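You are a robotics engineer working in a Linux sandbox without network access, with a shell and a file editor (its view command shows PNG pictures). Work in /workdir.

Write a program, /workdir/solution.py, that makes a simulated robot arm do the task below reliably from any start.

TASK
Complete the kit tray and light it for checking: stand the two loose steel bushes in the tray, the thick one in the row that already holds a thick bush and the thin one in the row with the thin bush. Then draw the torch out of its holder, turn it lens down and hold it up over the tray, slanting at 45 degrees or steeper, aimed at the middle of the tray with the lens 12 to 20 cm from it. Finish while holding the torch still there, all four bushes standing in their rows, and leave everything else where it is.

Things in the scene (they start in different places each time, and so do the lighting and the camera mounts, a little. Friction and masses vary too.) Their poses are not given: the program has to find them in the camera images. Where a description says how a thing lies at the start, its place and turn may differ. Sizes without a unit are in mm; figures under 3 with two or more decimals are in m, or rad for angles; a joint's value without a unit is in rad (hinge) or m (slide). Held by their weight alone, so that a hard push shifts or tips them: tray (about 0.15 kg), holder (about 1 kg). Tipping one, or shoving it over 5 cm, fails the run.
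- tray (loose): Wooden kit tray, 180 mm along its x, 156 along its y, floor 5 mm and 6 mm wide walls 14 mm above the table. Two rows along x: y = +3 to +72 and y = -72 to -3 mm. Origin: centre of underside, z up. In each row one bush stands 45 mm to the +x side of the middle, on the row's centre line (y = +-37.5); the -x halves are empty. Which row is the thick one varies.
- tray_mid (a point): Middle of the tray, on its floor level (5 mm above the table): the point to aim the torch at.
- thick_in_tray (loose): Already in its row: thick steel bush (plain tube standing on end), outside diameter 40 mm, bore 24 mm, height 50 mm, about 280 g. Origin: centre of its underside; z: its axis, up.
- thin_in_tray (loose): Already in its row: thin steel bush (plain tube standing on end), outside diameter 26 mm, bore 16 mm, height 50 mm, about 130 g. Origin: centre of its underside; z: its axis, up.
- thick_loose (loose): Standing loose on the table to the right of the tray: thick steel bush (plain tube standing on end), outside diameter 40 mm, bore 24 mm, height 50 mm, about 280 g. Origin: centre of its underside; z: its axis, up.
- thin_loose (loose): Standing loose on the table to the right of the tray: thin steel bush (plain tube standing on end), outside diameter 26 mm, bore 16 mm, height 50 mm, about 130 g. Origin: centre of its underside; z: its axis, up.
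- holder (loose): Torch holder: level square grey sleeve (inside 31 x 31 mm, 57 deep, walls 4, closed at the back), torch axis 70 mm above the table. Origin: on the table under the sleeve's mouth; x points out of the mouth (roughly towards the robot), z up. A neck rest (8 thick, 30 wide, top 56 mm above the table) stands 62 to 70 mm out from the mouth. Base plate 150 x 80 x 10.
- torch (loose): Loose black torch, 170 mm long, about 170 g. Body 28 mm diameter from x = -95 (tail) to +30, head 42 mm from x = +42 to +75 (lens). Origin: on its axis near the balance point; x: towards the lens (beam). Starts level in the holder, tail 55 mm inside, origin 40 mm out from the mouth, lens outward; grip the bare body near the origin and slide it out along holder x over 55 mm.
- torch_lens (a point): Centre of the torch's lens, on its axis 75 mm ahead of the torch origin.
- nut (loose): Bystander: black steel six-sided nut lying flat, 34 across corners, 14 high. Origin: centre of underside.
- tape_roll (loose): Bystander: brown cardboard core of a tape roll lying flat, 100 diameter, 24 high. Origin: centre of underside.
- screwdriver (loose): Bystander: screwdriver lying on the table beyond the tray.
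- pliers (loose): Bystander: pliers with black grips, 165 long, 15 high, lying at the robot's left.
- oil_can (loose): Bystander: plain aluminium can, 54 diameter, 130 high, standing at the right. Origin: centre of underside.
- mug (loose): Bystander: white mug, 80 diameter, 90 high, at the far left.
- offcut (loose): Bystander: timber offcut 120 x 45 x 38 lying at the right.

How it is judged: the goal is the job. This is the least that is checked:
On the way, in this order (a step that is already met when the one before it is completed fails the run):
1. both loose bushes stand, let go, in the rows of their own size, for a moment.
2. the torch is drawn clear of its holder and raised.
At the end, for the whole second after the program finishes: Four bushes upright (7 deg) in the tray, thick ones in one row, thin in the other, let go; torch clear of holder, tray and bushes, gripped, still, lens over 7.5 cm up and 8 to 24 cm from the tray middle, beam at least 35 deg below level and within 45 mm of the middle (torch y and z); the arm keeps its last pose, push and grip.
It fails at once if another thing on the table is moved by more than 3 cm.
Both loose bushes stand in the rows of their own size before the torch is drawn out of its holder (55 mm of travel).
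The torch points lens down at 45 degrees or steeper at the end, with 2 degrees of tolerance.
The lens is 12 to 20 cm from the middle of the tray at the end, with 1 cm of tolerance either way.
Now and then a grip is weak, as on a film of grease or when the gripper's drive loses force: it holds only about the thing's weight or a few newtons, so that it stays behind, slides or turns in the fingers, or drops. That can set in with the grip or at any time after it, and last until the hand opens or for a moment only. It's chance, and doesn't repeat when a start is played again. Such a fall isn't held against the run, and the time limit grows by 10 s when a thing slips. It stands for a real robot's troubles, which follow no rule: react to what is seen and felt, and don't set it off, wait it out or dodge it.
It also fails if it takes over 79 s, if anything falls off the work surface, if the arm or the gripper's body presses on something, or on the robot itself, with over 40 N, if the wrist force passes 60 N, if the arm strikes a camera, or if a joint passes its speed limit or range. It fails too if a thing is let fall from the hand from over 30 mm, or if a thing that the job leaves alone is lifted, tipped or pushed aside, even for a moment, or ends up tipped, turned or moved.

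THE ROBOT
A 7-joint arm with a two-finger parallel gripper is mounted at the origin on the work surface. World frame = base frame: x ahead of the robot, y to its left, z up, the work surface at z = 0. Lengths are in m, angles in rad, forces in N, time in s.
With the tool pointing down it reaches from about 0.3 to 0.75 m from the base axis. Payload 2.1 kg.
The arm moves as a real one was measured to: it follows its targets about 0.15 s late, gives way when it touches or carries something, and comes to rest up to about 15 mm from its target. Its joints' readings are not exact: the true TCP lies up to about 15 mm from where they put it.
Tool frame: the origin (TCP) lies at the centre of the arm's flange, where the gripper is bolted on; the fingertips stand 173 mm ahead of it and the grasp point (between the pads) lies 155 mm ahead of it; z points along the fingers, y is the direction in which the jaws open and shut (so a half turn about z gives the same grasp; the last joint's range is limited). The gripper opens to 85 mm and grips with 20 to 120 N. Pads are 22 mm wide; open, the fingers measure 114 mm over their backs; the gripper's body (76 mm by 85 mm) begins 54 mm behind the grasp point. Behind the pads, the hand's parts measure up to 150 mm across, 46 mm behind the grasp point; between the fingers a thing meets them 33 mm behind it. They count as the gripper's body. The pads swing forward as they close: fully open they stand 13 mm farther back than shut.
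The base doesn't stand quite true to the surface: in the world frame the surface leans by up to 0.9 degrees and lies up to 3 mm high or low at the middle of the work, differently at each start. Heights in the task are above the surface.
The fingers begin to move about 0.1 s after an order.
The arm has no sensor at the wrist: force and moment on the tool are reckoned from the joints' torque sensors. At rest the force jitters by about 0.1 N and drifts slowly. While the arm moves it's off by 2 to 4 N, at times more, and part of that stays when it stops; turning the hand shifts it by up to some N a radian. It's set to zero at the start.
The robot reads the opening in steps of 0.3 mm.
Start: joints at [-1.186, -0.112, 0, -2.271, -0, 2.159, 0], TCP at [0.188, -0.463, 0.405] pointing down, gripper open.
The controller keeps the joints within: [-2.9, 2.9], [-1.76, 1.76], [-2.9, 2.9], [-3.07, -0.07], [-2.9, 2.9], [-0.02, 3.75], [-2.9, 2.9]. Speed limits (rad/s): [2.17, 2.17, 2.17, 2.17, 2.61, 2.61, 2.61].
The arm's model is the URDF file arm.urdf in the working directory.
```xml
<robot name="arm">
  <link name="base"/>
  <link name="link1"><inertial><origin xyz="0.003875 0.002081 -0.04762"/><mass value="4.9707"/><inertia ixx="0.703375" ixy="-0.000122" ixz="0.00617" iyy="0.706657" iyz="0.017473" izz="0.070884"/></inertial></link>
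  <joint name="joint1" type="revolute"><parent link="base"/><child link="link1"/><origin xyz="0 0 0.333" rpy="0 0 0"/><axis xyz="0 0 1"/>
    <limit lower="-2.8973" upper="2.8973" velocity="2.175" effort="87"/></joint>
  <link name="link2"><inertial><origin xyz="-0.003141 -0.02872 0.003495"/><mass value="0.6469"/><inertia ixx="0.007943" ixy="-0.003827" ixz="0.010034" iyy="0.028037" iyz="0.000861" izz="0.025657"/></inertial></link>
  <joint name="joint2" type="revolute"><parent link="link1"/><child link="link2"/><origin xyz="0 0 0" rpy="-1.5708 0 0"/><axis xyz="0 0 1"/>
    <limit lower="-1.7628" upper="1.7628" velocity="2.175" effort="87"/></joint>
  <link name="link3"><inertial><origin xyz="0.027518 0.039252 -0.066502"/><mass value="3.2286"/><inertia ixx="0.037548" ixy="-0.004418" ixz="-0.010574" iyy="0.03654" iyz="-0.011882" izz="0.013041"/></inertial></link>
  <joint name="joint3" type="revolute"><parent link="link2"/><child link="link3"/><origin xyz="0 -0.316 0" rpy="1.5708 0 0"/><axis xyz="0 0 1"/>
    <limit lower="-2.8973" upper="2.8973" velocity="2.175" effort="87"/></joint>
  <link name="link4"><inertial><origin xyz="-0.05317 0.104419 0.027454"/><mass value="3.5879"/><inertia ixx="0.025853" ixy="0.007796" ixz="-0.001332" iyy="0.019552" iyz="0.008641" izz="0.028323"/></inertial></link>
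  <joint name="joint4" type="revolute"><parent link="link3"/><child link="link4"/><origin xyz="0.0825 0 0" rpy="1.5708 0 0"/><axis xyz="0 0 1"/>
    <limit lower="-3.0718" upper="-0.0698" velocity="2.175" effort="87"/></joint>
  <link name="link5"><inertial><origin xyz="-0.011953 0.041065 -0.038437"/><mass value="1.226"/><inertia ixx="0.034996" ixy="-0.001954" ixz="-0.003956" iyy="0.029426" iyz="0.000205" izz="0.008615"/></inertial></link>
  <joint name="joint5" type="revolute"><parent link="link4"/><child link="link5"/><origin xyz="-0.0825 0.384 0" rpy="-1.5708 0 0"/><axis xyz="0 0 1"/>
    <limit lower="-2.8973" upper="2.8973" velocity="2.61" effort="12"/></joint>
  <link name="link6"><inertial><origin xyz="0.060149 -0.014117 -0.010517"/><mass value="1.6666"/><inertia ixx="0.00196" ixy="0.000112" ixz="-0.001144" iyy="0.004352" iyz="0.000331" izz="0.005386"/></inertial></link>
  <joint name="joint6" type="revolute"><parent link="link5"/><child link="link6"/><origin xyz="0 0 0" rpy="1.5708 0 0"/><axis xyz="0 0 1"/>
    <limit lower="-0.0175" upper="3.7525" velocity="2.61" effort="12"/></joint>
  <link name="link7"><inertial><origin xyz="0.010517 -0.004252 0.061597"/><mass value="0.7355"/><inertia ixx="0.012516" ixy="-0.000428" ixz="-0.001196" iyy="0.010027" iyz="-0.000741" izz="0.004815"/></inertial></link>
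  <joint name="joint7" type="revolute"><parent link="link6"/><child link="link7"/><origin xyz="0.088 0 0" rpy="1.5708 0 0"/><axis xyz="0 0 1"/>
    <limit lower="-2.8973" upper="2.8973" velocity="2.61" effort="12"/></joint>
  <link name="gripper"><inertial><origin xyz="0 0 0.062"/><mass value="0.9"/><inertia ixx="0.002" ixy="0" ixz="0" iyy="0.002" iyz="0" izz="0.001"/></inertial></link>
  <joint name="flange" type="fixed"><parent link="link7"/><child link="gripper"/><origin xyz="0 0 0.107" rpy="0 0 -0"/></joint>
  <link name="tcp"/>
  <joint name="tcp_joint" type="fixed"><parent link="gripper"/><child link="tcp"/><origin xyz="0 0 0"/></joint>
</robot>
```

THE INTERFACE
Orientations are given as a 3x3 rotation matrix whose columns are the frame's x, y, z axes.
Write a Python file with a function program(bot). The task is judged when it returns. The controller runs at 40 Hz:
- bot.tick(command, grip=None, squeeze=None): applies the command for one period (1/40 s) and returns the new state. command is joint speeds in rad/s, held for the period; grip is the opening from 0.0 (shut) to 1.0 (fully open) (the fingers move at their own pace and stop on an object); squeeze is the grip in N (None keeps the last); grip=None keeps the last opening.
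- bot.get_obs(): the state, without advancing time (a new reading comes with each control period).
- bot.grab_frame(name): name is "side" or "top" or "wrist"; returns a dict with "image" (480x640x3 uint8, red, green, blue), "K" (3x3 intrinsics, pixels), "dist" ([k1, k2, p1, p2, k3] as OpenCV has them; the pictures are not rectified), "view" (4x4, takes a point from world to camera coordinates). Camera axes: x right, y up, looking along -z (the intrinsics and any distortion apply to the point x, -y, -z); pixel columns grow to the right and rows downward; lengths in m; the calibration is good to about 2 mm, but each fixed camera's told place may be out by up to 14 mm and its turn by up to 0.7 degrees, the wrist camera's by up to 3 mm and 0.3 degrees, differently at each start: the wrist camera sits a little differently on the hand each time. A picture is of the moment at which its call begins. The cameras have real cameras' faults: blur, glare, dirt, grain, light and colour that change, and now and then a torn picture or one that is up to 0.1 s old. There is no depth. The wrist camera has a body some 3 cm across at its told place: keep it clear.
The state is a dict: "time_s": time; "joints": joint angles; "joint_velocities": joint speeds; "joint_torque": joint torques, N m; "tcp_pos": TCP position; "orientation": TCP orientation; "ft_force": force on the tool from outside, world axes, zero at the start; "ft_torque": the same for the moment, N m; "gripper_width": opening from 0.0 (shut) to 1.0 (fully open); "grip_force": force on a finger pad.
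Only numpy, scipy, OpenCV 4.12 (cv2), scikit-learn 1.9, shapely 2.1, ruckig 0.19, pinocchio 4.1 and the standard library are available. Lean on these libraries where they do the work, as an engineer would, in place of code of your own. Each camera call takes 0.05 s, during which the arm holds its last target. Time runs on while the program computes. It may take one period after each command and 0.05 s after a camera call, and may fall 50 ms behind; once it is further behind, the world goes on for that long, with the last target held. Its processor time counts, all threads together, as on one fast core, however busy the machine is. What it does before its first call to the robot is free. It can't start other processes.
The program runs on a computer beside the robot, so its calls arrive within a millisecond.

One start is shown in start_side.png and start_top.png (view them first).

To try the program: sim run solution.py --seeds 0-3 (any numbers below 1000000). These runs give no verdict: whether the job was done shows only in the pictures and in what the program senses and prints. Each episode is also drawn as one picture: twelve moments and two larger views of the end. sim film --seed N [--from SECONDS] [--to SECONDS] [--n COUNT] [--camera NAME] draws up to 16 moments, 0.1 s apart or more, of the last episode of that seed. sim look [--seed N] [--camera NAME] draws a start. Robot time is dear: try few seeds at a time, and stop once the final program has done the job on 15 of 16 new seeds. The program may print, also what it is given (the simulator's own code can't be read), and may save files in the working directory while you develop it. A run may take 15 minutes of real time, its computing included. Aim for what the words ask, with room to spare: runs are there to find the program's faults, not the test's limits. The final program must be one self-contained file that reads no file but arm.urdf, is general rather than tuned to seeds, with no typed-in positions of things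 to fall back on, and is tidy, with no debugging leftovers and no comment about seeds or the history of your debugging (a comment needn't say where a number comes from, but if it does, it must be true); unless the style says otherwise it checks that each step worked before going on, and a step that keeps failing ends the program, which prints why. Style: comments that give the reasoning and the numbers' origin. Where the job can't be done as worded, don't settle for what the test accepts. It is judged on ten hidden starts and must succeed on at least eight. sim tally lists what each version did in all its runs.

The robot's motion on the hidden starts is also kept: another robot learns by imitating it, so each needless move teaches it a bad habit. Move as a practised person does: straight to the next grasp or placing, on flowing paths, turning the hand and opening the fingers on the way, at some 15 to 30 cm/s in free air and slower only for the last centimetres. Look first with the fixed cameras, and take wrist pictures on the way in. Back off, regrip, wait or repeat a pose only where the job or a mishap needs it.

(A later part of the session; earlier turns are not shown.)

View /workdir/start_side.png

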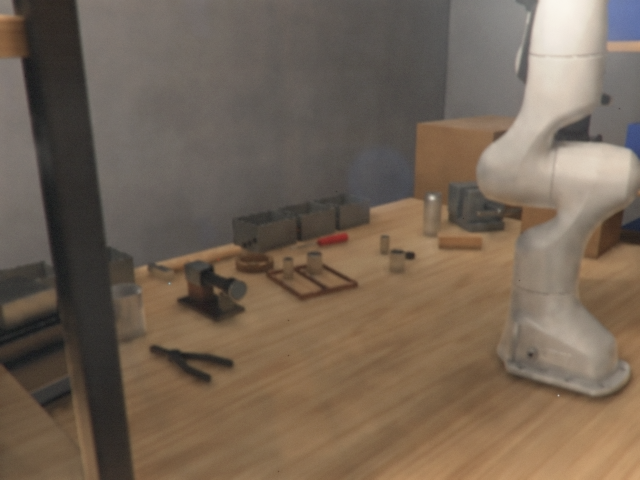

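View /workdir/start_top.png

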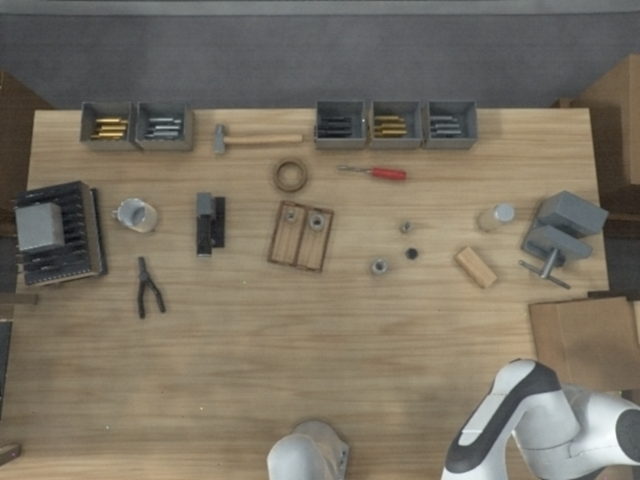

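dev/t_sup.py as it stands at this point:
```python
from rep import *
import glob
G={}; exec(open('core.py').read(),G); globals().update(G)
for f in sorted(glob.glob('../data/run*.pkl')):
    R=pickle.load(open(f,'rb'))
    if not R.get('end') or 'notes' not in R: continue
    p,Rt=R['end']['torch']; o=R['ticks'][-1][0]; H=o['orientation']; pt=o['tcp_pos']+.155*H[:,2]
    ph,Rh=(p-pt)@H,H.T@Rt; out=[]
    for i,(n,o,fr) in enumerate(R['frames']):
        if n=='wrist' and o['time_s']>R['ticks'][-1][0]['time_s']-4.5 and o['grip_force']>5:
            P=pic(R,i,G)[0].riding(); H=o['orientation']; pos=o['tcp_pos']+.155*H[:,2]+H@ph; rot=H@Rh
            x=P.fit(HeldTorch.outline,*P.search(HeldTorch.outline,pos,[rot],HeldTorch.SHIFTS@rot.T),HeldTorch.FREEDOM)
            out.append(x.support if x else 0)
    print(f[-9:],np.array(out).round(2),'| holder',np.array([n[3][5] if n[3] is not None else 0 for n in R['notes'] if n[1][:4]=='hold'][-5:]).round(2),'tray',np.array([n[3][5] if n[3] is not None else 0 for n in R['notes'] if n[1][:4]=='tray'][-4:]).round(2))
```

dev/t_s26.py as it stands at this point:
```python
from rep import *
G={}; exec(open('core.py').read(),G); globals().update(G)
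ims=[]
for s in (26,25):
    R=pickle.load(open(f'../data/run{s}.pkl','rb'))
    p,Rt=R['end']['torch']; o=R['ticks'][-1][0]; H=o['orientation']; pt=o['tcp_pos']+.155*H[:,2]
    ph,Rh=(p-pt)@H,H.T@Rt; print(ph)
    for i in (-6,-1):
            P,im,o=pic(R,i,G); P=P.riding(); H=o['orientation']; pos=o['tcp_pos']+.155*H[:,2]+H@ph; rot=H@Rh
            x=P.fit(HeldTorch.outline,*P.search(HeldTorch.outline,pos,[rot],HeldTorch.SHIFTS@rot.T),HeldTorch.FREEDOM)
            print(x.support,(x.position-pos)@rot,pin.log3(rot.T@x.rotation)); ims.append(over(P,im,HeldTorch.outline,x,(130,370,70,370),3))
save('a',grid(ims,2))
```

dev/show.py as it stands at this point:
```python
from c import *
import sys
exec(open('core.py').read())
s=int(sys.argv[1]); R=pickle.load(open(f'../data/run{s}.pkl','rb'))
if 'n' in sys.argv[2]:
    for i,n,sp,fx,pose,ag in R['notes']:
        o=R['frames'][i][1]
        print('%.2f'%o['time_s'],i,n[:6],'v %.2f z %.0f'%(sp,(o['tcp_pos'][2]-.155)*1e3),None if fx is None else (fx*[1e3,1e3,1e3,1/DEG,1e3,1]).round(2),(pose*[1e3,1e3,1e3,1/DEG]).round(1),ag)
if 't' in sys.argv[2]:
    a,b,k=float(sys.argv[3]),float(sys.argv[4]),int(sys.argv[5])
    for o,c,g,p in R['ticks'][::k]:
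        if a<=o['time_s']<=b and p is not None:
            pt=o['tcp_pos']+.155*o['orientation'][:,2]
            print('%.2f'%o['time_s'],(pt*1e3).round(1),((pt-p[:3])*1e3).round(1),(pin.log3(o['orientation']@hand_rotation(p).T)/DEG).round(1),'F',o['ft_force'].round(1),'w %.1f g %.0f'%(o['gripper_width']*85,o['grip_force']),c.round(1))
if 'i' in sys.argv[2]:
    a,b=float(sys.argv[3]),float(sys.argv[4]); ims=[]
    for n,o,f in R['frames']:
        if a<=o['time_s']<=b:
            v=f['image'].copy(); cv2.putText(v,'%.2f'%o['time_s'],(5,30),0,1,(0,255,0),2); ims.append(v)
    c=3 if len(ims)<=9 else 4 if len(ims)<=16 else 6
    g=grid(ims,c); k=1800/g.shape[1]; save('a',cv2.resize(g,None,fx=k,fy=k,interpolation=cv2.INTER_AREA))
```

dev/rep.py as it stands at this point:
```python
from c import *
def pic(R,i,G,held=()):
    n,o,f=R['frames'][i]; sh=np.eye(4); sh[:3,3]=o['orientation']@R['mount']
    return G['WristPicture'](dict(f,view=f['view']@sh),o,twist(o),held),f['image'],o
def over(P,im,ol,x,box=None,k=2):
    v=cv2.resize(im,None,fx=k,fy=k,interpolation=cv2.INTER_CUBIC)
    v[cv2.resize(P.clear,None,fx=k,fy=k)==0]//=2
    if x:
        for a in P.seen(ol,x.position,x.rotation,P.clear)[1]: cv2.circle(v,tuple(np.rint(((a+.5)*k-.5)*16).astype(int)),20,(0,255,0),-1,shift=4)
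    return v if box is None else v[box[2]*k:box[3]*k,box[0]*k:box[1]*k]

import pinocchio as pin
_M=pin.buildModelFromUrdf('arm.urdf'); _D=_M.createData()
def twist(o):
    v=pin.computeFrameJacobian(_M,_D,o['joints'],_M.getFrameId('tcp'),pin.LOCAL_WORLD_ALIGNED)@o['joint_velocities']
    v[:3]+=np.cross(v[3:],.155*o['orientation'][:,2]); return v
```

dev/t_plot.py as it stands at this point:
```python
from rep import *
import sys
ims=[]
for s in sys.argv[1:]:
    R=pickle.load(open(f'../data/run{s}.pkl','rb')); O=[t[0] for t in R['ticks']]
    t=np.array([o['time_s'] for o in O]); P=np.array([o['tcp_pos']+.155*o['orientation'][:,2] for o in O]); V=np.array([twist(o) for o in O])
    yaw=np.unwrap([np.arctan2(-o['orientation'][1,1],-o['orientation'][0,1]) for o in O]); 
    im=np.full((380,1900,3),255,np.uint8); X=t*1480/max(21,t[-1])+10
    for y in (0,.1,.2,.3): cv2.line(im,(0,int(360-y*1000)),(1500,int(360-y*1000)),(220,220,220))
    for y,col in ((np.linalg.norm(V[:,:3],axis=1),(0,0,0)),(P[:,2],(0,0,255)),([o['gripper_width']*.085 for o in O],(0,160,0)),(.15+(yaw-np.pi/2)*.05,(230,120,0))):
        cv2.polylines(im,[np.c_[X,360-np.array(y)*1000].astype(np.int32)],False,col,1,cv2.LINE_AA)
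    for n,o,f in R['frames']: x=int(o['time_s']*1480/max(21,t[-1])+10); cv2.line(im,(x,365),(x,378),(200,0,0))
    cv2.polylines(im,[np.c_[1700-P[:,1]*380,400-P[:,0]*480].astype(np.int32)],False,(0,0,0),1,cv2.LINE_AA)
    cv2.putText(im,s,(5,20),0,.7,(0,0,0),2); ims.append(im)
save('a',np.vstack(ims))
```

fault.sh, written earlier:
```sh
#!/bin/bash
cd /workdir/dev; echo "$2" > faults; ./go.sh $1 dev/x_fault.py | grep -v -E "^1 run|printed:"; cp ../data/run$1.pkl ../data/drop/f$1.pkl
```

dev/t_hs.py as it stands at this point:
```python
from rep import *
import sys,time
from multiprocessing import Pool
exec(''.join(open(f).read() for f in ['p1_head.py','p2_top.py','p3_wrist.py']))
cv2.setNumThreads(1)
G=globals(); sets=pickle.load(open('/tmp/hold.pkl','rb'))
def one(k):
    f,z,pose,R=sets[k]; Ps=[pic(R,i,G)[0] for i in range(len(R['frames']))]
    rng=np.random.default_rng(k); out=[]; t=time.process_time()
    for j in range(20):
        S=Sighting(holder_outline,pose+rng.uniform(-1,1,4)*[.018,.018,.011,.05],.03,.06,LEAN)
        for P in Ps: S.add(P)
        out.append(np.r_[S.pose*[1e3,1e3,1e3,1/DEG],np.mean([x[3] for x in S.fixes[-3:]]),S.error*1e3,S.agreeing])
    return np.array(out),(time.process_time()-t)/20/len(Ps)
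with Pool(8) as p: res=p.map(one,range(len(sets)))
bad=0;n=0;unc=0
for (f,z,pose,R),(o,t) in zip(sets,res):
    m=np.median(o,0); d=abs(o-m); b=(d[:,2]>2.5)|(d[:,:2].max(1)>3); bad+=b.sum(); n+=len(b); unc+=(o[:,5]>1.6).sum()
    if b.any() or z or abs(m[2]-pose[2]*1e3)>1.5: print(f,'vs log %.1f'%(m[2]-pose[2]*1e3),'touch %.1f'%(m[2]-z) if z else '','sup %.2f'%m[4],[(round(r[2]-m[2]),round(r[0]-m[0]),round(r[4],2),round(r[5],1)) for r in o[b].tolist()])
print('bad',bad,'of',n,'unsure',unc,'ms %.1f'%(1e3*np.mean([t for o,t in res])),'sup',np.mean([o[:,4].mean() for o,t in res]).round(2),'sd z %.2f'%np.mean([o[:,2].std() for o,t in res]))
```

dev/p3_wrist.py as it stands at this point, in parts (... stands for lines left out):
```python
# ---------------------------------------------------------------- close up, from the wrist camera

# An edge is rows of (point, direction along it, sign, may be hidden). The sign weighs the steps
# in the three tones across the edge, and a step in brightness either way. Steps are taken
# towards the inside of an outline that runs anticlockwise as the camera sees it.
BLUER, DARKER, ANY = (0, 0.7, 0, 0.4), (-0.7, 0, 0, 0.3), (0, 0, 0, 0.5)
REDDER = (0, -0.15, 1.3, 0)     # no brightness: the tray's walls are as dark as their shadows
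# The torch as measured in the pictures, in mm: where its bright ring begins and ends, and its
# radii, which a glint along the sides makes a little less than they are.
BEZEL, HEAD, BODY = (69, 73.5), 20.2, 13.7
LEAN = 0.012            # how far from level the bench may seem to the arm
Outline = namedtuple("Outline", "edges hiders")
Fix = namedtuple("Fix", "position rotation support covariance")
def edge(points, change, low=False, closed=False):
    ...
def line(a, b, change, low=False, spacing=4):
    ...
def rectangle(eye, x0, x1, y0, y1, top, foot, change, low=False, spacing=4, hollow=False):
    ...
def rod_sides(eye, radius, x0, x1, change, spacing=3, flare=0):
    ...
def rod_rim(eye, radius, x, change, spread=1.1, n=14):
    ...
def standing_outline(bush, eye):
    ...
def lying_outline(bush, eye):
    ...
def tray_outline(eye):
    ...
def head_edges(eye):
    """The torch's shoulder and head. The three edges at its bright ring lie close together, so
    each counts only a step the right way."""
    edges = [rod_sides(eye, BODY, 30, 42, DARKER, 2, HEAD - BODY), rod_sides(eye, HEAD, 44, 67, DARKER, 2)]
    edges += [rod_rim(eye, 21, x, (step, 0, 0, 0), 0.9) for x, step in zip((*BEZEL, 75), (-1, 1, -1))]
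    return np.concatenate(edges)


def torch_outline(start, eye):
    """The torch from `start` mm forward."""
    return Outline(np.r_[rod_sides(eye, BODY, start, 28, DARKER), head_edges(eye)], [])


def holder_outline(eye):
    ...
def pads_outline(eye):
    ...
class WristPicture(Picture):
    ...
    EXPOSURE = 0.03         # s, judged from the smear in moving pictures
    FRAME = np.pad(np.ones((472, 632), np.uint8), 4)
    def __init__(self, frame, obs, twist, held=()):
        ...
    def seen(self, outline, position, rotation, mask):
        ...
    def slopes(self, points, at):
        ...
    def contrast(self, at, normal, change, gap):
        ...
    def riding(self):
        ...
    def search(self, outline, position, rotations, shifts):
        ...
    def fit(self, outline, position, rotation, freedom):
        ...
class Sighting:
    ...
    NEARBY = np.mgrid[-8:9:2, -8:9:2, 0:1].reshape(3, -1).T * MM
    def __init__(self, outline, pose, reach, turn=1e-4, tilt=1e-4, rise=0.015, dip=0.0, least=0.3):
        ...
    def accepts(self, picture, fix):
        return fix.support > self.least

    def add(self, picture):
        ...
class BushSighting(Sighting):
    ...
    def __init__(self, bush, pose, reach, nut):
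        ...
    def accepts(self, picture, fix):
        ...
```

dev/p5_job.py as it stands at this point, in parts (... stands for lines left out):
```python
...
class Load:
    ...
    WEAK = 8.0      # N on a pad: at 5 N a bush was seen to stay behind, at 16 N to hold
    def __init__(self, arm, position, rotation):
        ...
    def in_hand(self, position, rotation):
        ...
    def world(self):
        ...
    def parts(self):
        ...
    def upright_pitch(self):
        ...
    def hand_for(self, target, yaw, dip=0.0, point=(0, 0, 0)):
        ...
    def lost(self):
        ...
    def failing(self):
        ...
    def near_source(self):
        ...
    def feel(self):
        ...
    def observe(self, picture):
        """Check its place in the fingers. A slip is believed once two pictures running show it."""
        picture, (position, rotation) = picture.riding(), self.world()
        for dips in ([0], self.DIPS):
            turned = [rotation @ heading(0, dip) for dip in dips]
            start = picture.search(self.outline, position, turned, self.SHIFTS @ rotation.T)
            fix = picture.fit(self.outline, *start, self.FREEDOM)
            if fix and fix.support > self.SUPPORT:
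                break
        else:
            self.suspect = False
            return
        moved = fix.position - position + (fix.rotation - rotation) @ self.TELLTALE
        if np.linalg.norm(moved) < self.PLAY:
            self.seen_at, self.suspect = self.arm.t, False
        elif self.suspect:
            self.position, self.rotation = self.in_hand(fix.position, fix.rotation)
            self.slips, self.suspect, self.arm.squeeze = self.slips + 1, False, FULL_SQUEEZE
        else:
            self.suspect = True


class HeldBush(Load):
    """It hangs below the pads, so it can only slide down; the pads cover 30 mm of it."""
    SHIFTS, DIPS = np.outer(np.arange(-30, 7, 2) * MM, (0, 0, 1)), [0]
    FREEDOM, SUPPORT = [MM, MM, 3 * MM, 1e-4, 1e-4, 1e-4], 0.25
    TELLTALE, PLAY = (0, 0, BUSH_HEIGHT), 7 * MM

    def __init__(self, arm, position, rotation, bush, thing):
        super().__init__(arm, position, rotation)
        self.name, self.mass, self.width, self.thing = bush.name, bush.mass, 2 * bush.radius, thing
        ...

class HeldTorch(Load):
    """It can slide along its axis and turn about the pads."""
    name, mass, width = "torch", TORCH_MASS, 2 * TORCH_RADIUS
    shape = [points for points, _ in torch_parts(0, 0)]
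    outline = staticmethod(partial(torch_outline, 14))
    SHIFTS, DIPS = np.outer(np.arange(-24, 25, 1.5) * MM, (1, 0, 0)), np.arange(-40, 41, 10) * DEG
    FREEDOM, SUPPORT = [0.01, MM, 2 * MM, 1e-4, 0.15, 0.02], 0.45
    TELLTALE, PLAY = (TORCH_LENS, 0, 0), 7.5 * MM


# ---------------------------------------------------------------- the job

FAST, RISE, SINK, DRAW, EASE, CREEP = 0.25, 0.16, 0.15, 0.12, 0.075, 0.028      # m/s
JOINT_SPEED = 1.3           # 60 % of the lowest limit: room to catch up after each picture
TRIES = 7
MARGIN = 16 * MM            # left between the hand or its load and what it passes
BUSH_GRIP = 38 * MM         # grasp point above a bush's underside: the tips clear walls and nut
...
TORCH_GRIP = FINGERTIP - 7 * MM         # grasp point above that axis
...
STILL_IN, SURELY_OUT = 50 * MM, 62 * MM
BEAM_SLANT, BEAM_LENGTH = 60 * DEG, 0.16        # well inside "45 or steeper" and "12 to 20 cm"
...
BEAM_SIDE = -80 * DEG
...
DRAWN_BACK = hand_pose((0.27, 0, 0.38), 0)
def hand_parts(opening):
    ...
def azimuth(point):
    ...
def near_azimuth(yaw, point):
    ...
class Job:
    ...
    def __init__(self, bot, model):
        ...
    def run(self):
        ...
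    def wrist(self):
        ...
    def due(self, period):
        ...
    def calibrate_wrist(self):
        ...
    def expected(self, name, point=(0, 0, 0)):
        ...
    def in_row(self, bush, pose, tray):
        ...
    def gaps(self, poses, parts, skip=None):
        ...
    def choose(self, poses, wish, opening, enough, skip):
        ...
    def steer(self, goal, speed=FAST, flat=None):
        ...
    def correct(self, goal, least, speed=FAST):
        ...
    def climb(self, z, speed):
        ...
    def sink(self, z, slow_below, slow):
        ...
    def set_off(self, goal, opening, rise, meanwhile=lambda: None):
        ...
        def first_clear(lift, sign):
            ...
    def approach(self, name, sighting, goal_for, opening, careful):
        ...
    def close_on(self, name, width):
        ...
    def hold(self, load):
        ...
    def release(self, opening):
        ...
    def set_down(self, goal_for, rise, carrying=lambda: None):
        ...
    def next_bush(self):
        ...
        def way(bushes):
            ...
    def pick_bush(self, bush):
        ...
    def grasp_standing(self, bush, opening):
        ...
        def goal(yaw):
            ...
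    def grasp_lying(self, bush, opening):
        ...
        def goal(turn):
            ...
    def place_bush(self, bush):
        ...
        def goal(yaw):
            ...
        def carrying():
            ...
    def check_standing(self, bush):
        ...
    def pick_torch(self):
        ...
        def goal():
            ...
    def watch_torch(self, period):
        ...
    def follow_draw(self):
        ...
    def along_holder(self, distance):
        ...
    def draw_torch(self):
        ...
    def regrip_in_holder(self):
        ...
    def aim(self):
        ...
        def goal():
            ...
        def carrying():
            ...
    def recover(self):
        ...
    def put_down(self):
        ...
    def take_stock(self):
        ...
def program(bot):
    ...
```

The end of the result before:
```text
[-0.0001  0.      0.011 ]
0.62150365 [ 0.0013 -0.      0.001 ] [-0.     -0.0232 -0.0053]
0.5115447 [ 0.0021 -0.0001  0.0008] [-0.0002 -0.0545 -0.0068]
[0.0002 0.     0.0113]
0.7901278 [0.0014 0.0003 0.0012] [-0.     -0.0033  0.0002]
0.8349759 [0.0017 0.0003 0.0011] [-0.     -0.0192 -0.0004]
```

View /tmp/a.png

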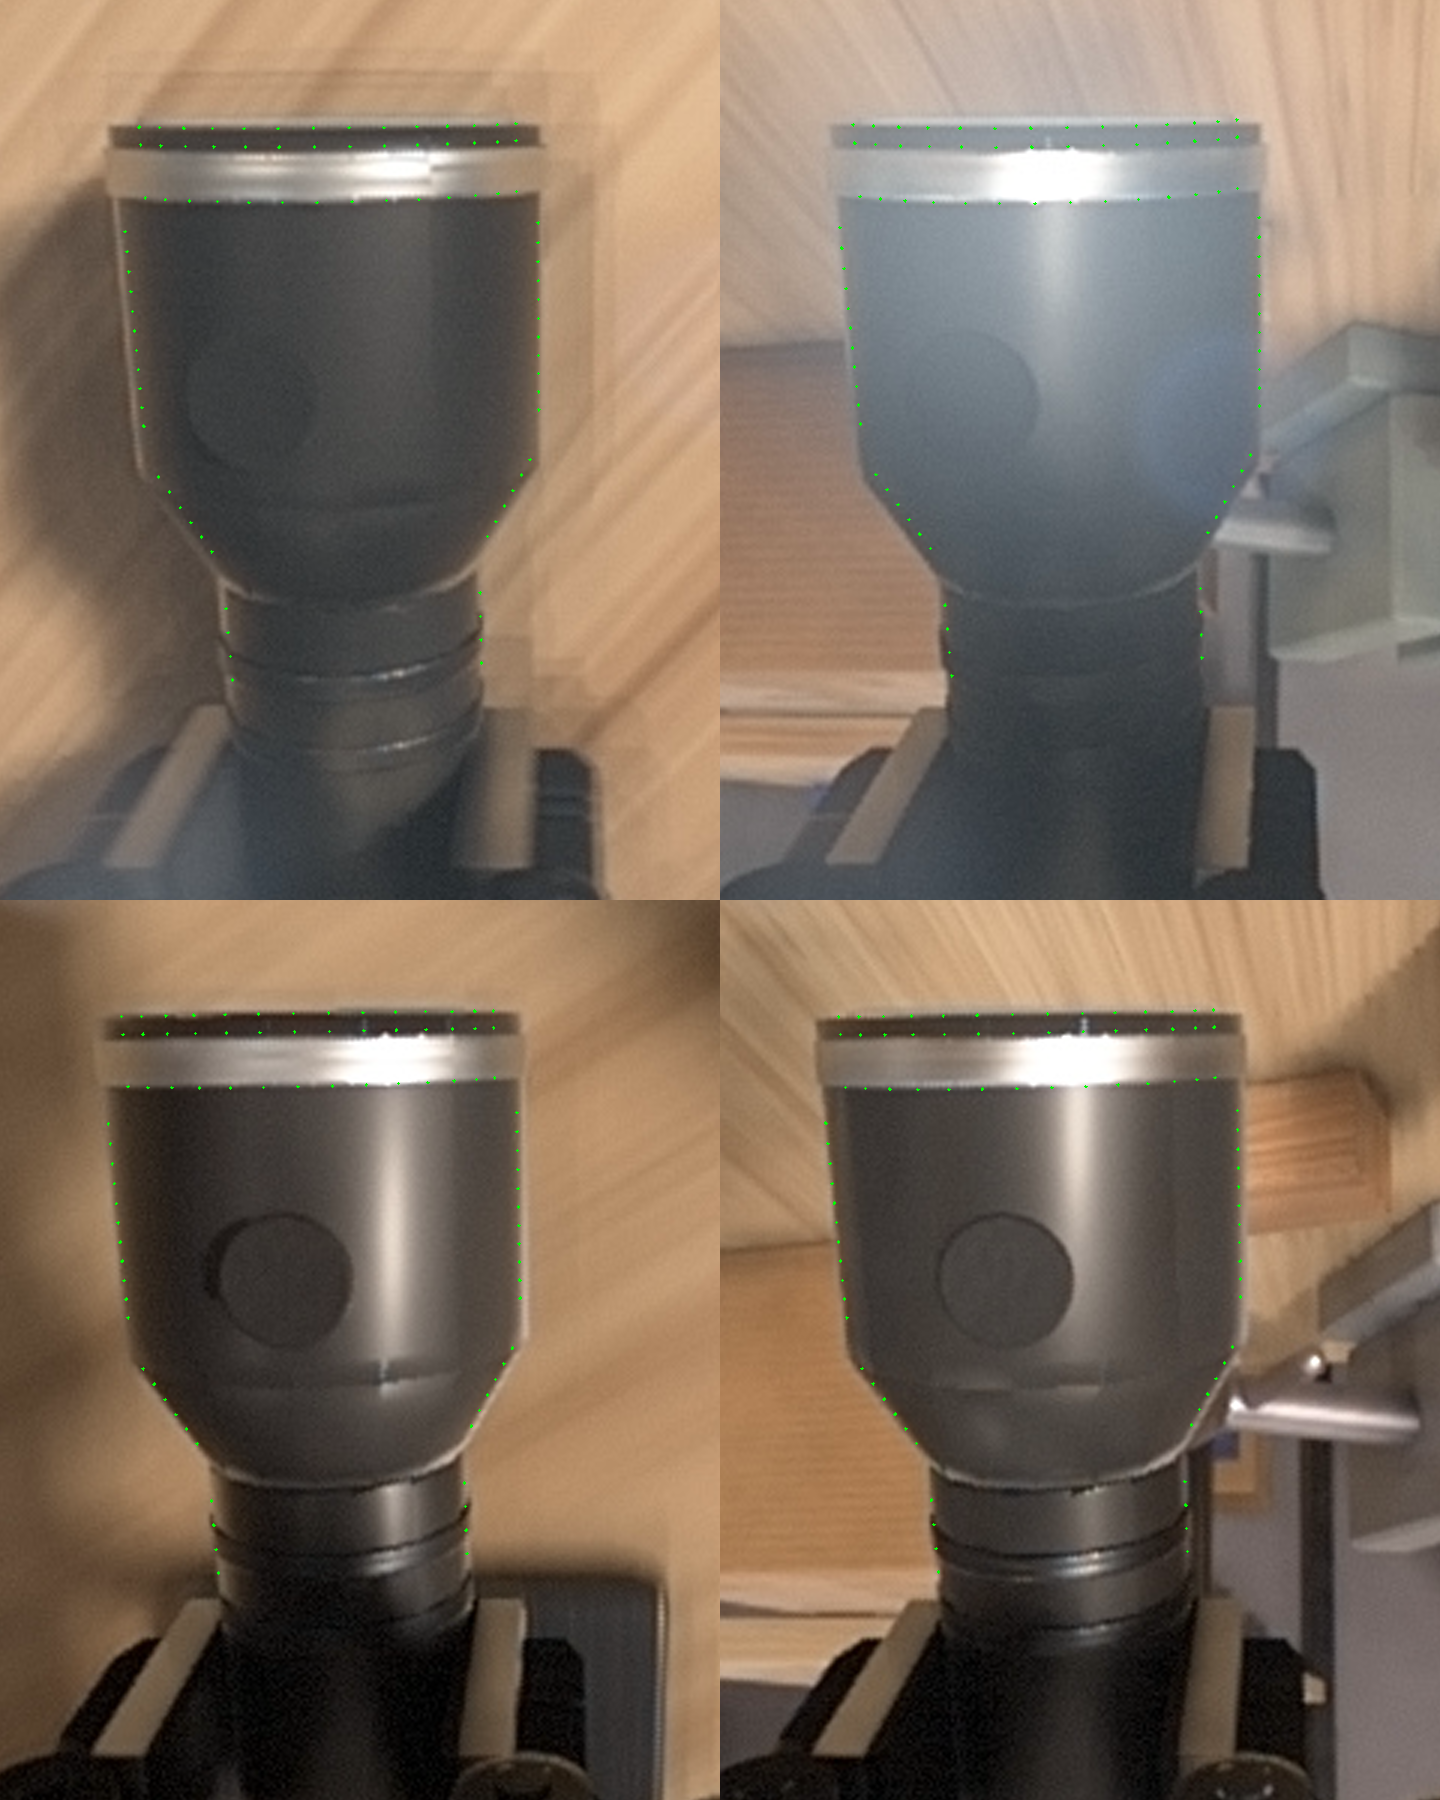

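```bash
cd /workdir/dev; python3 - <<'E'
def edit(f,*pairs):
    s=open(f).read()
    for x,y in pairs:
        assert s.count(x)==1,(x,s.count(x)); s=s.replace(x,y)
    open(f,'w').write(s)
edit('p3_wrist.py',
('''REDDER = (''','''GREYER = (-0.7, 0.4, 0, 0.3)    # under glare the torch is hardly darker than wood, but still bluer
REDDER = ('''),
('rod_sides(eye, BODY, 30, 42, DARKER, 2, HEAD - BODY), rod_sides(eye, HEAD, 44, 67, DARKER, 2)','rod_sides(eye, BODY, 30, 42, GREYER, 2, HEAD - BODY), rod_sides(eye, HEAD, 44, 67, GREYER, 2)'),
('rod_sides(eye, BODY, start, 28, DARKER)','rod_sides(eye, BODY, start, 28, GREYER)'))
edit('p5_job.py',
('''        for dips in ([0], self.DIPS):
            turned = [rotation @ heading(0, dip) for dip in dips]
            start = picture.search(self.outline, position, turned, self.SHIFTS @ rotation.T)
            fix = picture.fit(self.outline, *start, self.FREEDOM)
            if fix and fix.support > self.SUPPORT:
                break
        else:
            self.suspect = False
''','''
        def fit(dips):
            turned = [rotation @ heading(0, dip) for dip in dips]
            start = picture.search(self.outline, position, turned, self.SHIFTS @ rotation.T)
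            return picture.fit(self.outline, *start, self.FREEDOM)

        fix = fit([0])
        if len(self.DIPS) and not (fix and fix.support > 0.55):
            fix = max(fix, fit(self.DIPS), key=lambda f: f.support if f else 0)
        if not fix or fix.support < self.SUPPORT:
            self.suspect = False
'''),
('(0, 0, 1)), [0]','(0, 0, 1)), []'),
('0.15, 0.02], 0.45','0.15, 0.02], 0.35'))
E
cat p1_head.py p2_top.py p3_wrist.py p4_arm.py p5_job.py > core.py; python3 t_sup.py; python3 t_s26.py; cat t_hs.py | tail -12; OMP_NUM_THREADS=1 python3 t_hs.py | tail
```

```text
run23.pkl [0.79 0.8  0.75 0.89 0.91 0.93 0.92 0.9  0.89 0.94 0.85 0.88 0.9  0.93 0.9  0.89 0.87] | holder [0.76 0.77 0.77 0.72 0.71] tray [0.84 0.83 0.78 0.5 ]
run24.pkl [0.83 0.82 0.83 0.92 0.95 0.91 0.9  0.97 0.98] | holder [0.67 0.7  0.74 0.71 0.79] tray [0.85 0.85 0.78 0.76]
run25.pkl [0.69 0.74 0.68 0.79 0.88 0.89 0.82 0.87 0.85] | holder [0.7  0.73 0.68 0.69 0.71] tray [0.53 0.52 0.49 0.  ]
run26.pkl [0.66 0.67 0.65 0.57 0.58 0.58] | holder [0.62 0.66 0.64 0.66 0.64] tray [0.   0.52 0.38 0.  ]
run27.pkl [0.85 0.8  0.88 0.86 0.88 0.9  0.87 0.91 0.96 0.94 0.95 0.94 0.95] | holder [0.59 0.61 0.65 0.66 0.71] tray [0.67 0.8  0.72 0.71]
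[-0.0001  0.      0.011 ]
0.6635412 [0.0012 0.     0.0009] [-0.     -0.0149 -0.0042]
0.5752017 [0.002  0.     0.0009] [-0.0002 -0.0514 -0.0074]
[0.0002 0.     0.0113]
0.78629655 [0.0014 0.0003 0.0012] [-0.     -0.0031  0.0001]
0.84626716 [0.0017 0.0002 0.001 ] [-0.     -0.0185 -0.0003]
    rng=np.random.default_rng(k); out=[]; t=time.process_time()
    for j in range(20):
        S=Sighting(holder_outline,pose+rng.uniform(-1,1,4)*[.018,.018,.011,.05],.03,.06,LEAN)
        for P in Ps: S.add(P)
        out.append(np.r_[S.pose*[1e3,1e3,1e3,1/DEG],np.mean([x[3] for x in S.fixes[-3:]]),S.error*1e3,S.agreeing])
    return np.array(out),(time.process_time()-t)/20/len(Ps)
with Pool(8) as p: res=p.map(one,range(len(sets)))
bad=0;n=0;unc=0
for (f,z,pose,R),(o,t) in zip(sets,res):
    m=np.median(o,0); d=abs(o-m); b=(d[:,2]>2.5)|(d[:,:2].max(1)>3); bad+=b.sum(); n+=len(b); unc+=(o[:,5]>1.6).sum()
    if b.any() or z or abs(m[2]-pose[2]*1e3)>1.5: print(f,'vs log %.1f'%(m[2]-pose[2]*1e3),'touch %.1f'%(m[2]-z) if z else '','sup %.2f'%m[4],[(round(r[2]-m[2]),round(r[0]-m[0]),round(r[4],2),round(r[5],1)) for r in o[b].tolist()])
print('bad',bad,'of',n,'unsure',unc,'ms %.1f'%(1e3*np.mean([t for o,t in res])),'sup',np.mean([o[:,4].mean() for o,t in res]).round(2),'sd z %.2f'%np.mean([o[:,2].std() for o,t in res]))
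touch0.pkl vs log -0.7 touch -2.2 sup 0.77 []
touch1.pkl vs log -0.0 touch -0.4 sup 0.72 []
touch2.pkl vs log -0.9 touch -1.1 sup 0.74 []
touch3.pkl vs log -0.5 touch -1.7 sup 0.75 []
touch4.pkl vs log 0.2 touch -0.9 sup 0.73 []
touch5.pkl vs log -0.3 touch -1.4 sup 0.68 []
run11.pkl vs log -3.3  sup 0.70 []
run18.pkl vs log -3.7  sup 0.72 []
old/run5.pkl vs log -1.8  sup 0.70 []
bad 0 of 800 unsure 0 ms 20.2 sup 0.73 sd z 0.13
```

```bash
cd /workdir/dev; ./fault.sh 28 "{1:('drop',0.95,9,8)}"
```

```text
seed 28: ran (56.52 s, 2.29 s of it while the program computed)
  peaks (forces smoothed over 0.04 s; joint_speed as a share of its limit): {'wrist_N': 3.4, 'joint_speed': 0.52}
      grip 1 3.25 w 24.0
    At 4.7 s the thin bush slipped from the fingers.
    At 12.9 s the wrist camera did not find the thin bush.
    At 21.2 s the wrist camera did not find the thin bush.
    At 29.6 s the wrist camera did not find the thin bush.
    At 38.0 s the wrist camera did not find the thin bush.
    At 46.5 s the wrist camera did not find the thin bush.
    At 54.9 s the wrist camera did not find the thin bush.
    Stopped: 7 things went wrong.
      in-hand:  maxF 6 min grip []
seed 28 drawn, picture: /workdir/pics/film_88_28.png
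```

```bash
cd /workdir/dev; cp ../data/run28.pkl ../data/drop/h28.pkl; python3 show.py 28 n | head -24; cat > t_ly.py <<'E'
from rep import *
G={}; exec(open('core.py').read(),G); globals().update(G)
R=pickle.load(open('../data/drop/h28.pkl','rb')); ims=[]
ol=partial(lying_outline,THIN)
N=[n for n in R['notes'] if n[1][:4]=='lyin'][:6]
S=Sighting(ol,N[0][4],.025,turn=.15,rise=MM,least=.05)
for n in N:
    P,im,o=pic(R,n[0],G); S.add(P); print(S.fixes[-1][0],S.fixes[-1][1],S.fixes[-1][3]) if S.fixes else 0
    v=over(P,im,ol,Fix(S.pose[:3],heading(S.pose[3]),0,0),k=2)
    for a in P.seen(ol,n[4][:3],heading(n[4][3]),P.FRAME)[1]: cv2.circle(v,tuple(np.rint(a*2).astype(int)),1,(255,0,0),-1)
    ims.append(v[360:960,200:800])
save('a',grid(ims,3))
E
python3 t_ly.py
```

View /tmp/a.png

```text
1.85 4 standi v 0.29 z 204 [ 429.35 -323.92   -5.91   -0.     13.26    0.68] [ 429.3 -323.9   -5.9   -0. ] 1
2.00 5 standi v 0.28 z 181 [ 428.82 -323.63   -3.38   -0.     12.19    0.66] [ 429.1 -323.8   -4.7   -0. ] 2
2.15 6 standi v 0.26 z 158 None [ 429.1 -323.8   -4.7   -0. ] 2
2.30 7 standi v 0.22 z 137 [ 423.48 -320.46   11.37   -0.      8.07    0.7 ] [ 426.  -322.7    2.2   -0. ] 3
2.45 8 standi v 0.17 z 114 [ 424.67 -321.64    7.56   -0.      5.84    0.71] [ 425.5 -322.4    3.9   -0. ] 4
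2.60 9 standi v 0.14 z 90 [ 424.24 -320.5     9.41    0.      5.01    0.64] [ 425.1 -321.8    5.4   -0. ] 5
9.38 13 lying_ v 0.21 z 103 None [ 484.3 -155.2   18.4   80. ] 0
9.53 14 lying_ v 0.19 z 73 None [ 484.3 -155.2   18.4   80. ] 0
9.68 15 lying_ v 0.11 z 48 None [ 484.3 -155.2   18.4   80. ] 0
9.82 16 lying_ v 0.02 z 38 None [ 484.3 -155.2   18.4   80. ] 0
9.97 17 lying_ v 0.00 z 38 None [ 484.3 -155.2   18.4   80. ] 0
10.12 18 lying_ v 0.00 z 38 None [ 484.3 -155.2   18.4   80. ] 0
10.28 19 lying_ v 0.00 z 38 None [ 484.3 -155.2   18.4   80. ] 0
10.43 20 lying_ v 0.00 z 38 None [ 484.3 -155.2   18.4   80. ] 0
10.57 21 lying_ v 0.00 z 38 None [ 484.3 -155.2   18.4   80. ] 0
10.72 22 lying_ v 0.00 z 38 None [ 484.3 -155.2   18.4   80. ] 0
10.88 23 lying_ v 0.00 z 38 None [ 484.3 -155.2   18.4   80. ] 0
11.03 24 lying_ v 0.00 z 38 None [ 484.3 -155.2   18.4   80. ] 0
11.18 25 lying_ v 0.00 z 38 None [ 484.3 -155.2   18.4   80. ] 0
11.32 26 lying_ v 0.00 z 38 None [ 484.3 -155.2   18.4   80. ] 0
11.47 27 lying_ v 0.00 z 38 None [ 484.3 -155.2   18.4   80. ] 0
11.62 28 lying_ v 0.00 z 38 None [ 484.3 -155.2   18.4   80. ] 0
11.78 29 lying_ v 0.00 z 38 None [ 484.3 -155.2   18.4   80. ] 0
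11.93 30 lying_ v 0.00 z 38 None [ 484.3 -155.2   18.4   80. ] 0
[ 0.4738 -0.1353  0.019 ] (np.float64(-4.830231326417615e-10), np.float64(1.479485051486143)) 0.13696542
[ 0.4738 -0.154   0.0196] (np.float64(-7.151249003973158e-10), np.float64(1.4863987763211781)) 0.26846987
[ 0.4847 -0.1567  0.019 ] (np.float64(5.783935731909555e-09), np.float64(1.5127116226576858)) 0.4456038
[ 0.4845 -0.157   0.019 ] (np.float64(4.254924412805394e-09), np.float64(1.4834877909528807)) 0.41279092
[ 0.4845 -0.1572  0.0196] (np.float64(7.242133559515196e-09), np.float64(1.472484118456836)) 0.44329497
[ 0.4846 -0.1574  0.0198] (np.float64(5.942961678329084e-09), np.float64(1.4777816891679358)) 0.4228827
Exception ignored on flushing sys.stdout:
BrokenPipeError: [Errno 32] Broken pipe
```

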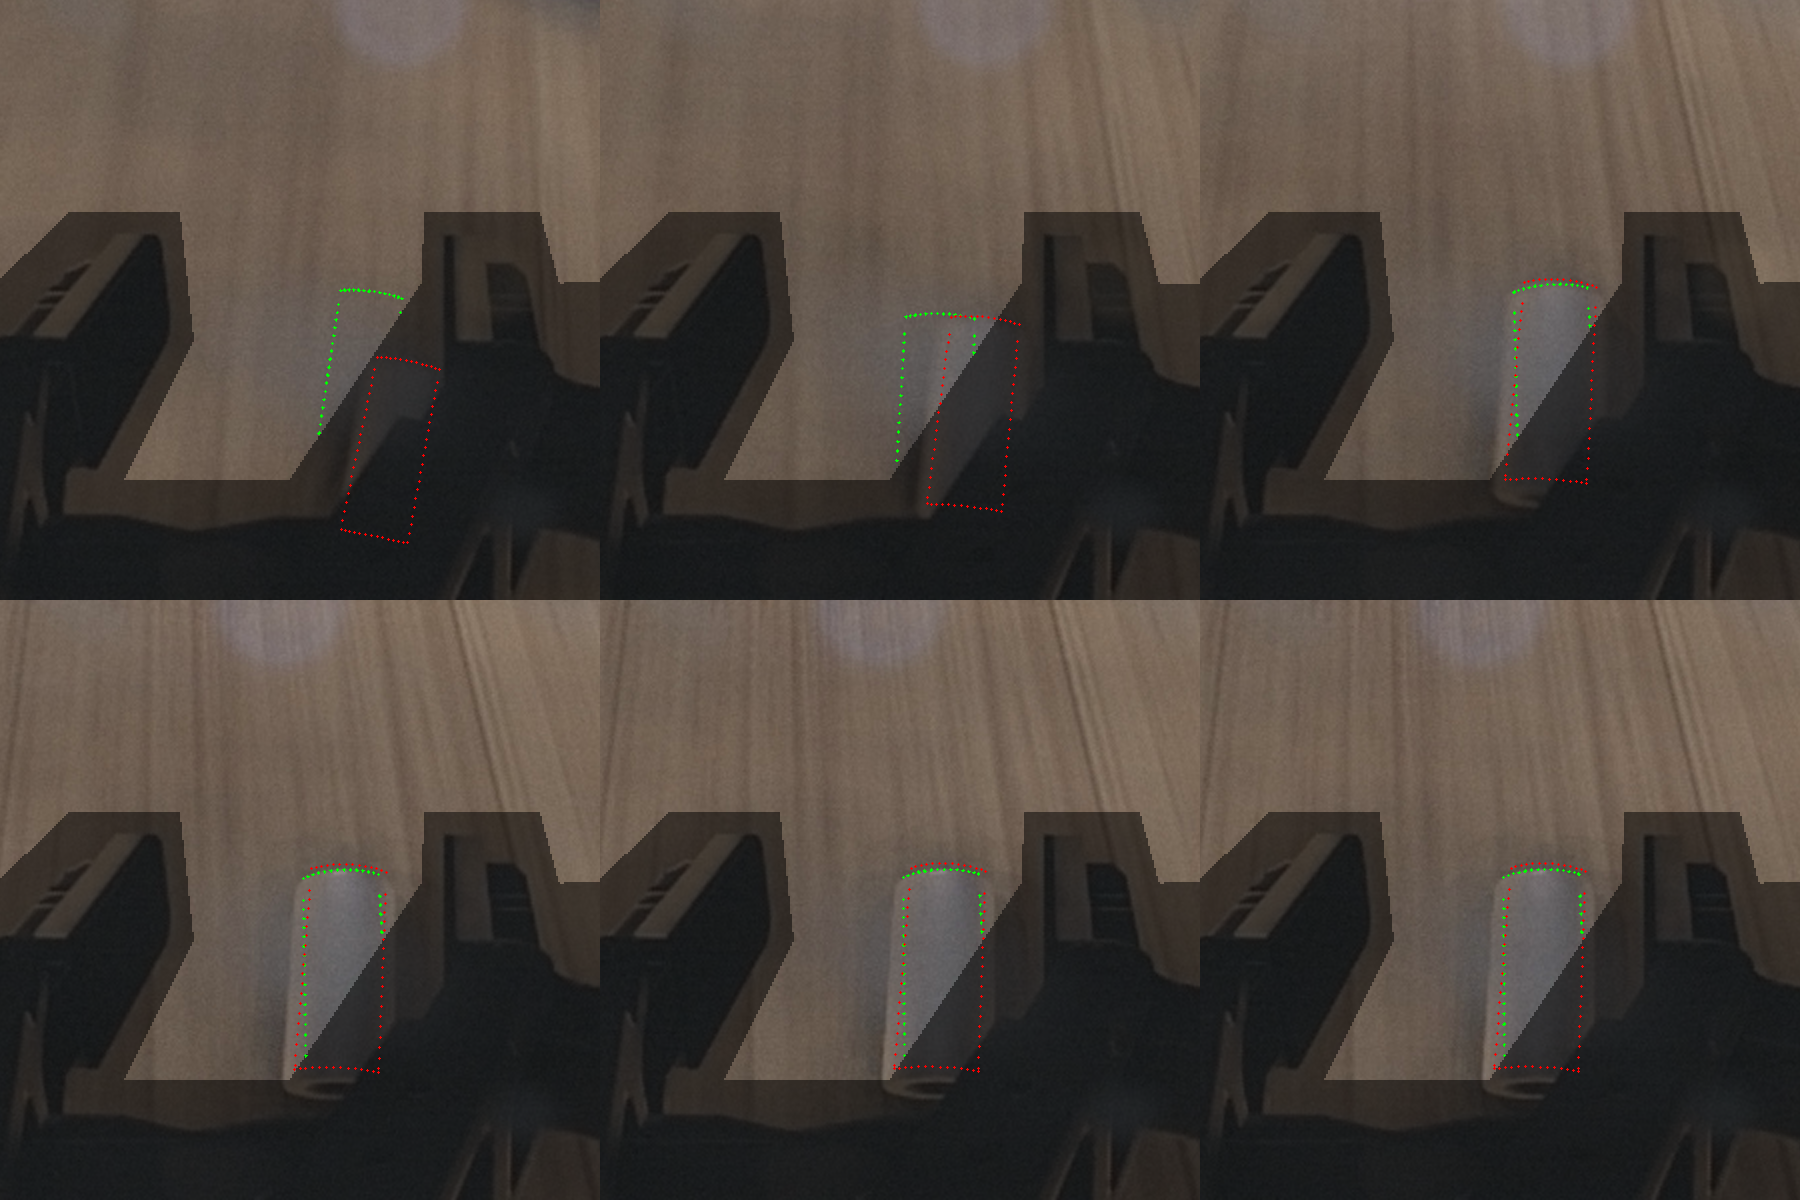

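```bash
cd /workdir/dev; python3 - <<'E'
def edit(f,*pairs):
    s=open(f).read()
    for x,y in pairs:
        assert s.count(x)==1,(x,s.count(x)); s=s.replace(x,y)
    open(f,'w').write(s)
edit('p3_wrist.py',
('''        return fix.support > self.least
''','''        """Glare and smears cost support, so ask for less while no fix has been good enough."""
        if not self.fixes:
            self.least = max(self.least - 0.03, 0.3)
        return fix.support > self.least
'''))
E
./fault.sh 28 "{1:('drop',0.95,9,8)}"
```

```text
seed 28: ran (36.94 s, 1.07 s of it while the program computed)
  peaks (forces smoothed over 0.04 s; joint_speed as a share of its limit): {'wrist_N': 7.37, 'joint_speed': 0.52}
      grip 1 3.29 w 24.0
    At 4.7 s the thin bush slipped from the fingers.
      grip 2 11.37 w 23.0
      grip 3 24.42 w 37.8
      grip 4 31.02 w 25.9
      end: dist 159 miss 2 slant 60 drift 0.2 grip 59
      in-hand: -------------------------++++++++ maxF 12 min grip [60, 60, 60, 60, 60, 60, 60, 62, 0, 59, 59]
seed 28 drawn, picture: /workdir/pics/film_89_28.png
```

```bash
cd /workdir/dev; python3 t_plot.py 28; python3 show.py 28 t 11 22 12; cd ..; sim film --seed 28 --from 10.5 --to 22.5 --n 12 --camera wrist
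```

View /tmp/a.png

```text
11.09 [ 459.  -166.5   31. ] [-0.8 -0.7  0.3] [ 0.2  0.1 -0.1] F [-1.1 -1.9 -1.5] w 49.9 g 0 [-0.  -0.   0.  -0.  -0.1 -0.1  0.1]
11.39 [ 459.1 -165.7   29.7] [-0.8  0.1  0.5] [ 0.3  0.2 -0. ] F [-0.9 -3.6 -1. ] w 23.0 g 60 [-0.  -0.2  0.  -0.1  0.  -0.1  0.1]
11.69 [ 461.7 -167.6   36.4] [ 1.9 -1.8 -2.6] [-0.1 -0.3 -0.1] F [-2.  -3.1 -6.8] w 23.0 g 60 [ 0.2 -0.6 -0.1 -0.4 -0.1  0.1  0.2]
11.99 [ 462.3 -157.3   78.2] [1.5 1.6 0.4] [ 0.4 -0.4  0.1] F [-0.8 -1.9 -2.9] w 23.0 g 60 [ 0.1 -0.2 -0.  -0.2  0.1  0.3 -0.1]
12.29 [ 462.  -148.3   85.9] [-0.3  0.5  0.6] [ 0.  -0.1 -0.1] F [-1.9 -2.5 -2.8] w 23.0 g 60 [ 0.1 -0.1  0.  -0.2  0.   0.3 -0. ]
12.59 [ 463.6 -138.7   84.5] [-0.1  0.1 -0.9] [-0.   0.2  0.1] F [-1.8 -3.  -3.2] w 23.0 g 60 [ 0.2 -0.1  0.  -0.2  0.   0.3  0. ]
12.89 [ 463.8 -129.2   85.2] [-1.3 -0.4 -0.2] [-0.2  0.3  0.3] F [-1.  -3.6 -2.4] w 23.0 g 60 [ 0.2 -0.1  0.  -0.1  0.   0.3  0. ]
13.19 [ 465.6 -119.    84.9] [-1.  -0.2 -0.5] [-0.2  0.1  0.3] F [-3.  -1.8 -2. ] w 23.0 g 60 [ 0.2 -0.1  0.  -0.1 -0.   0.3  0.1]
13.49 [ 467.3 -109.2   85. ] [-0.7 -0.4 -0.4] [-0.1  0.   0.3] F [-0.3 -2.4 -1. ] w 23.0 g 60 [ 0.2 -0.1  0.  -0.1 -0.   0.3  0.1]
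13.79 [469.3 -98.6  85.3] [-0.1  0.2 -0.1] [ 0.   0.  -0.1] F [-1.  -2.8 -0.4] w 23.0 g 60 [ 0.2 -0.1 -0.  -0.1 -0.1  0.3  0.1]
14.09 [471.5 -88.1  85.5] [0.7 0.6 0.1] [ 0.3 -0.2 -0.4] F [-1.9 -2.5 -1.3] w 23.0 g 60 [ 0.2 -0.1 -0.  -0.1 -0.1  0.3  0.1]
14.39 [472.6 -78.4  85.4] [0.3 0.4 0. ] [ 0.2 -0.1 -0.2] F [-2.2 -1.7 -0.3] w 23.0 g 60 [ 0.2 -0.  -0.  -0.1 -0.1  0.3  0.2]
14.69 [473.8 -68.5  85.2] [ 0.1  0.1 -0.2] [ 0.1 -0.  -0.1] F [-2.  -2.5 -1.3] w 23.0 g 60 [ 0.2 -0.  -0.  -0.1 -0.2  0.2  0.2]
14.99 [475.2 -58.6  85. ] [ 0.1  0.1 -0.3] [ 0.  0. -0.] F [-1.  -1.6 -0.6] w 23.0 g 60 [ 0.2 -0.  -0.  -0.1 -0.3  0.2  0.3]
15.29 [476.7 -48.7  84.9] [ 0.2 -0.  -0.5] [ 0.  0. -0.] F [-0.7 -1.2  0.1] w 23.0 g 60 [ 0.1 -0.  -0.  -0.1 -0.5  0.2  0.5]
15.64 [478.5 -37.   84.9] [ 0.3 -0.  -0.5] [-0.1  0.   0. ] F [-0.8 -1.4  0.1] w 23.0 g 60 [ 0.1  0.3 -0.   0.2 -0.9  0.1  0.9]
16.04 [486.2 -17.7  88.2] [-2.3  0.1  2.9] [-0.   0.   0.1] F [-1.2 -0.6  0.3] w 23.0 g 60 [-0.   0.   0.   0.1 -1.  -0.1  0.9]
16.44 [490.2  -4.6  87. ] [-0.3 -0.2  1.7] [ 0.  -0.3  0.1] F [-0.6  0.7 -0.2] w 23.0 g 60 [ 0.1  0.1 -0.   0.1 -0.7 -0.2  0.7]
16.84 [493.5  11.8  85.2] [ 0.5  1.  -0.2] [ 0.1 -0.1  0. ] F [-1.   0.4 -0.8] w 23.0 g 60 [ 0.1  0.   0.   0.1 -0.4 -0.2  0.4]
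17.24 [494.8  24.4  85.4] [-0.1  0.3 -0. ] [ 0. -0. -0.] F [-0.6  0.5 -0.9] w 23.0 g 60 [ 0.2  0.   0.   0.1 -0.2 -0.2  0.3]
17.64 [497.1  39.   85.1] [ 0.4 -0.2 -0.3] [ 0. -0. -0.] F [-2.6 -0.7 -0.2] w 23.0 g 60 [ 0.2  0.1  0.   0.1 -0.1 -0.3  0.2]
18.04 [498.9  52.5  85.3] [ 0.3  0.  -0.1] [ 0.  -0.  -0.1] F [-1.1  2.2  0. ] w 23.0 g 60 [ 0.2  0.1  0.   0.1 -0.1 -0.3  0.1]
18.44 [500.7  66.   85.3] [ 0.2  0.2 -0.1] [ 0.  -0.  -0.1] F [-0.2  0.8 -1.2] w 23.0 g 60 [ 0.2  0.1  0.   0.1 -0.  -0.3  0.1]
18.84 [502.4  79.5  85.3] [-0.1  0.2 -0. ] [ 0.1  0.1 -0.1] F [-1.5  1.7 -1.9] w 23.0 g 60 [ 0.2  0.1 -0.   0.1  0.  -0.3  0. ]
19.24 [504.3  92.8  83. ] [-0.   0.2 -0.2] [ 0.1  0.  -0. ] F [-1.8  1.8  1.5] w 23.0 g 60 [-0.   0.1  0.   0.  -0.2  0.1  0.2]
19.64 [504.8  94.9  59. ] [-0.1 -1.5  1.2] [-0.5 -0.1 -0.2] F [-1.4  1.6  0.5] w 23.0 g 60 [ 0.   0.1 -0.   0.1  0.  -0.   0. ]
19.94 [505.3  95.8  53. ] [ 0.3 -2.1  4.3] [-0.5 -0.1 -0.2] F [-1.5  4.   1.7] w 23.0 g 61 [-0.  -0.   0.  -0.1  0.   0.  -0. ]
20.24 [505.4  96.   52.1] [ 0.3 -1.9  1.2] [-0.5 -0.2 -0.1] F [-1.2  3.1  0. ] w 44.0 g 0 [ 0.  -0.4 -0.  -0.1  0.2 -0.2 -0.3]
20.64 [507.5  98.5 106.7] [ 2.4  0.6 -0.5] [ 0.1 -0.4 -0. ] F [-0.9  1.6 -1.1] w 44.0 g 0 [ 0.  -0.3 -0.   0.   0.2 -0.2 -0.3]
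21.04 [505.6  98.  150.2] [ 0.5  0.1 -1.3] [ 0.1 -0.3  0.1] F [-0.6  1.9  0.4] w 46.3 g 0 [-0.3 -0.2  0.  -0.2 -0.1  0.5 -0.4]
21.34 [511.7  74.5 150.8] [ 0.7 -0.3  0.4] [-0.6  0.1  0.1] F [-1.1  4.3 -0. ] w 64.0 g 0 [-0.6 -0.1  0.  -0.1  0.2  0.4 -0.9]
21.64 [525.9  15.8 150.5] [-0.3 -0.   0.2] [ 0.  -0.  -0.1] F [-2.6  4.2 -0.7] w 64.0 g 0 [-0.6  0.1  0.   0.1  0.3  0.3 -1.1]
21.94 [540.1 -44.4 151.3] [-1.8  0.3  1. ] [ 0.  -0.1 -0. ] F [-0.5  4.   1.9] w 64.0 g 0 [-0.5  0.2 -0.   0.2  0.5  0.2 -1.2]
picture: /workdir/pics/part_0_28.png
```

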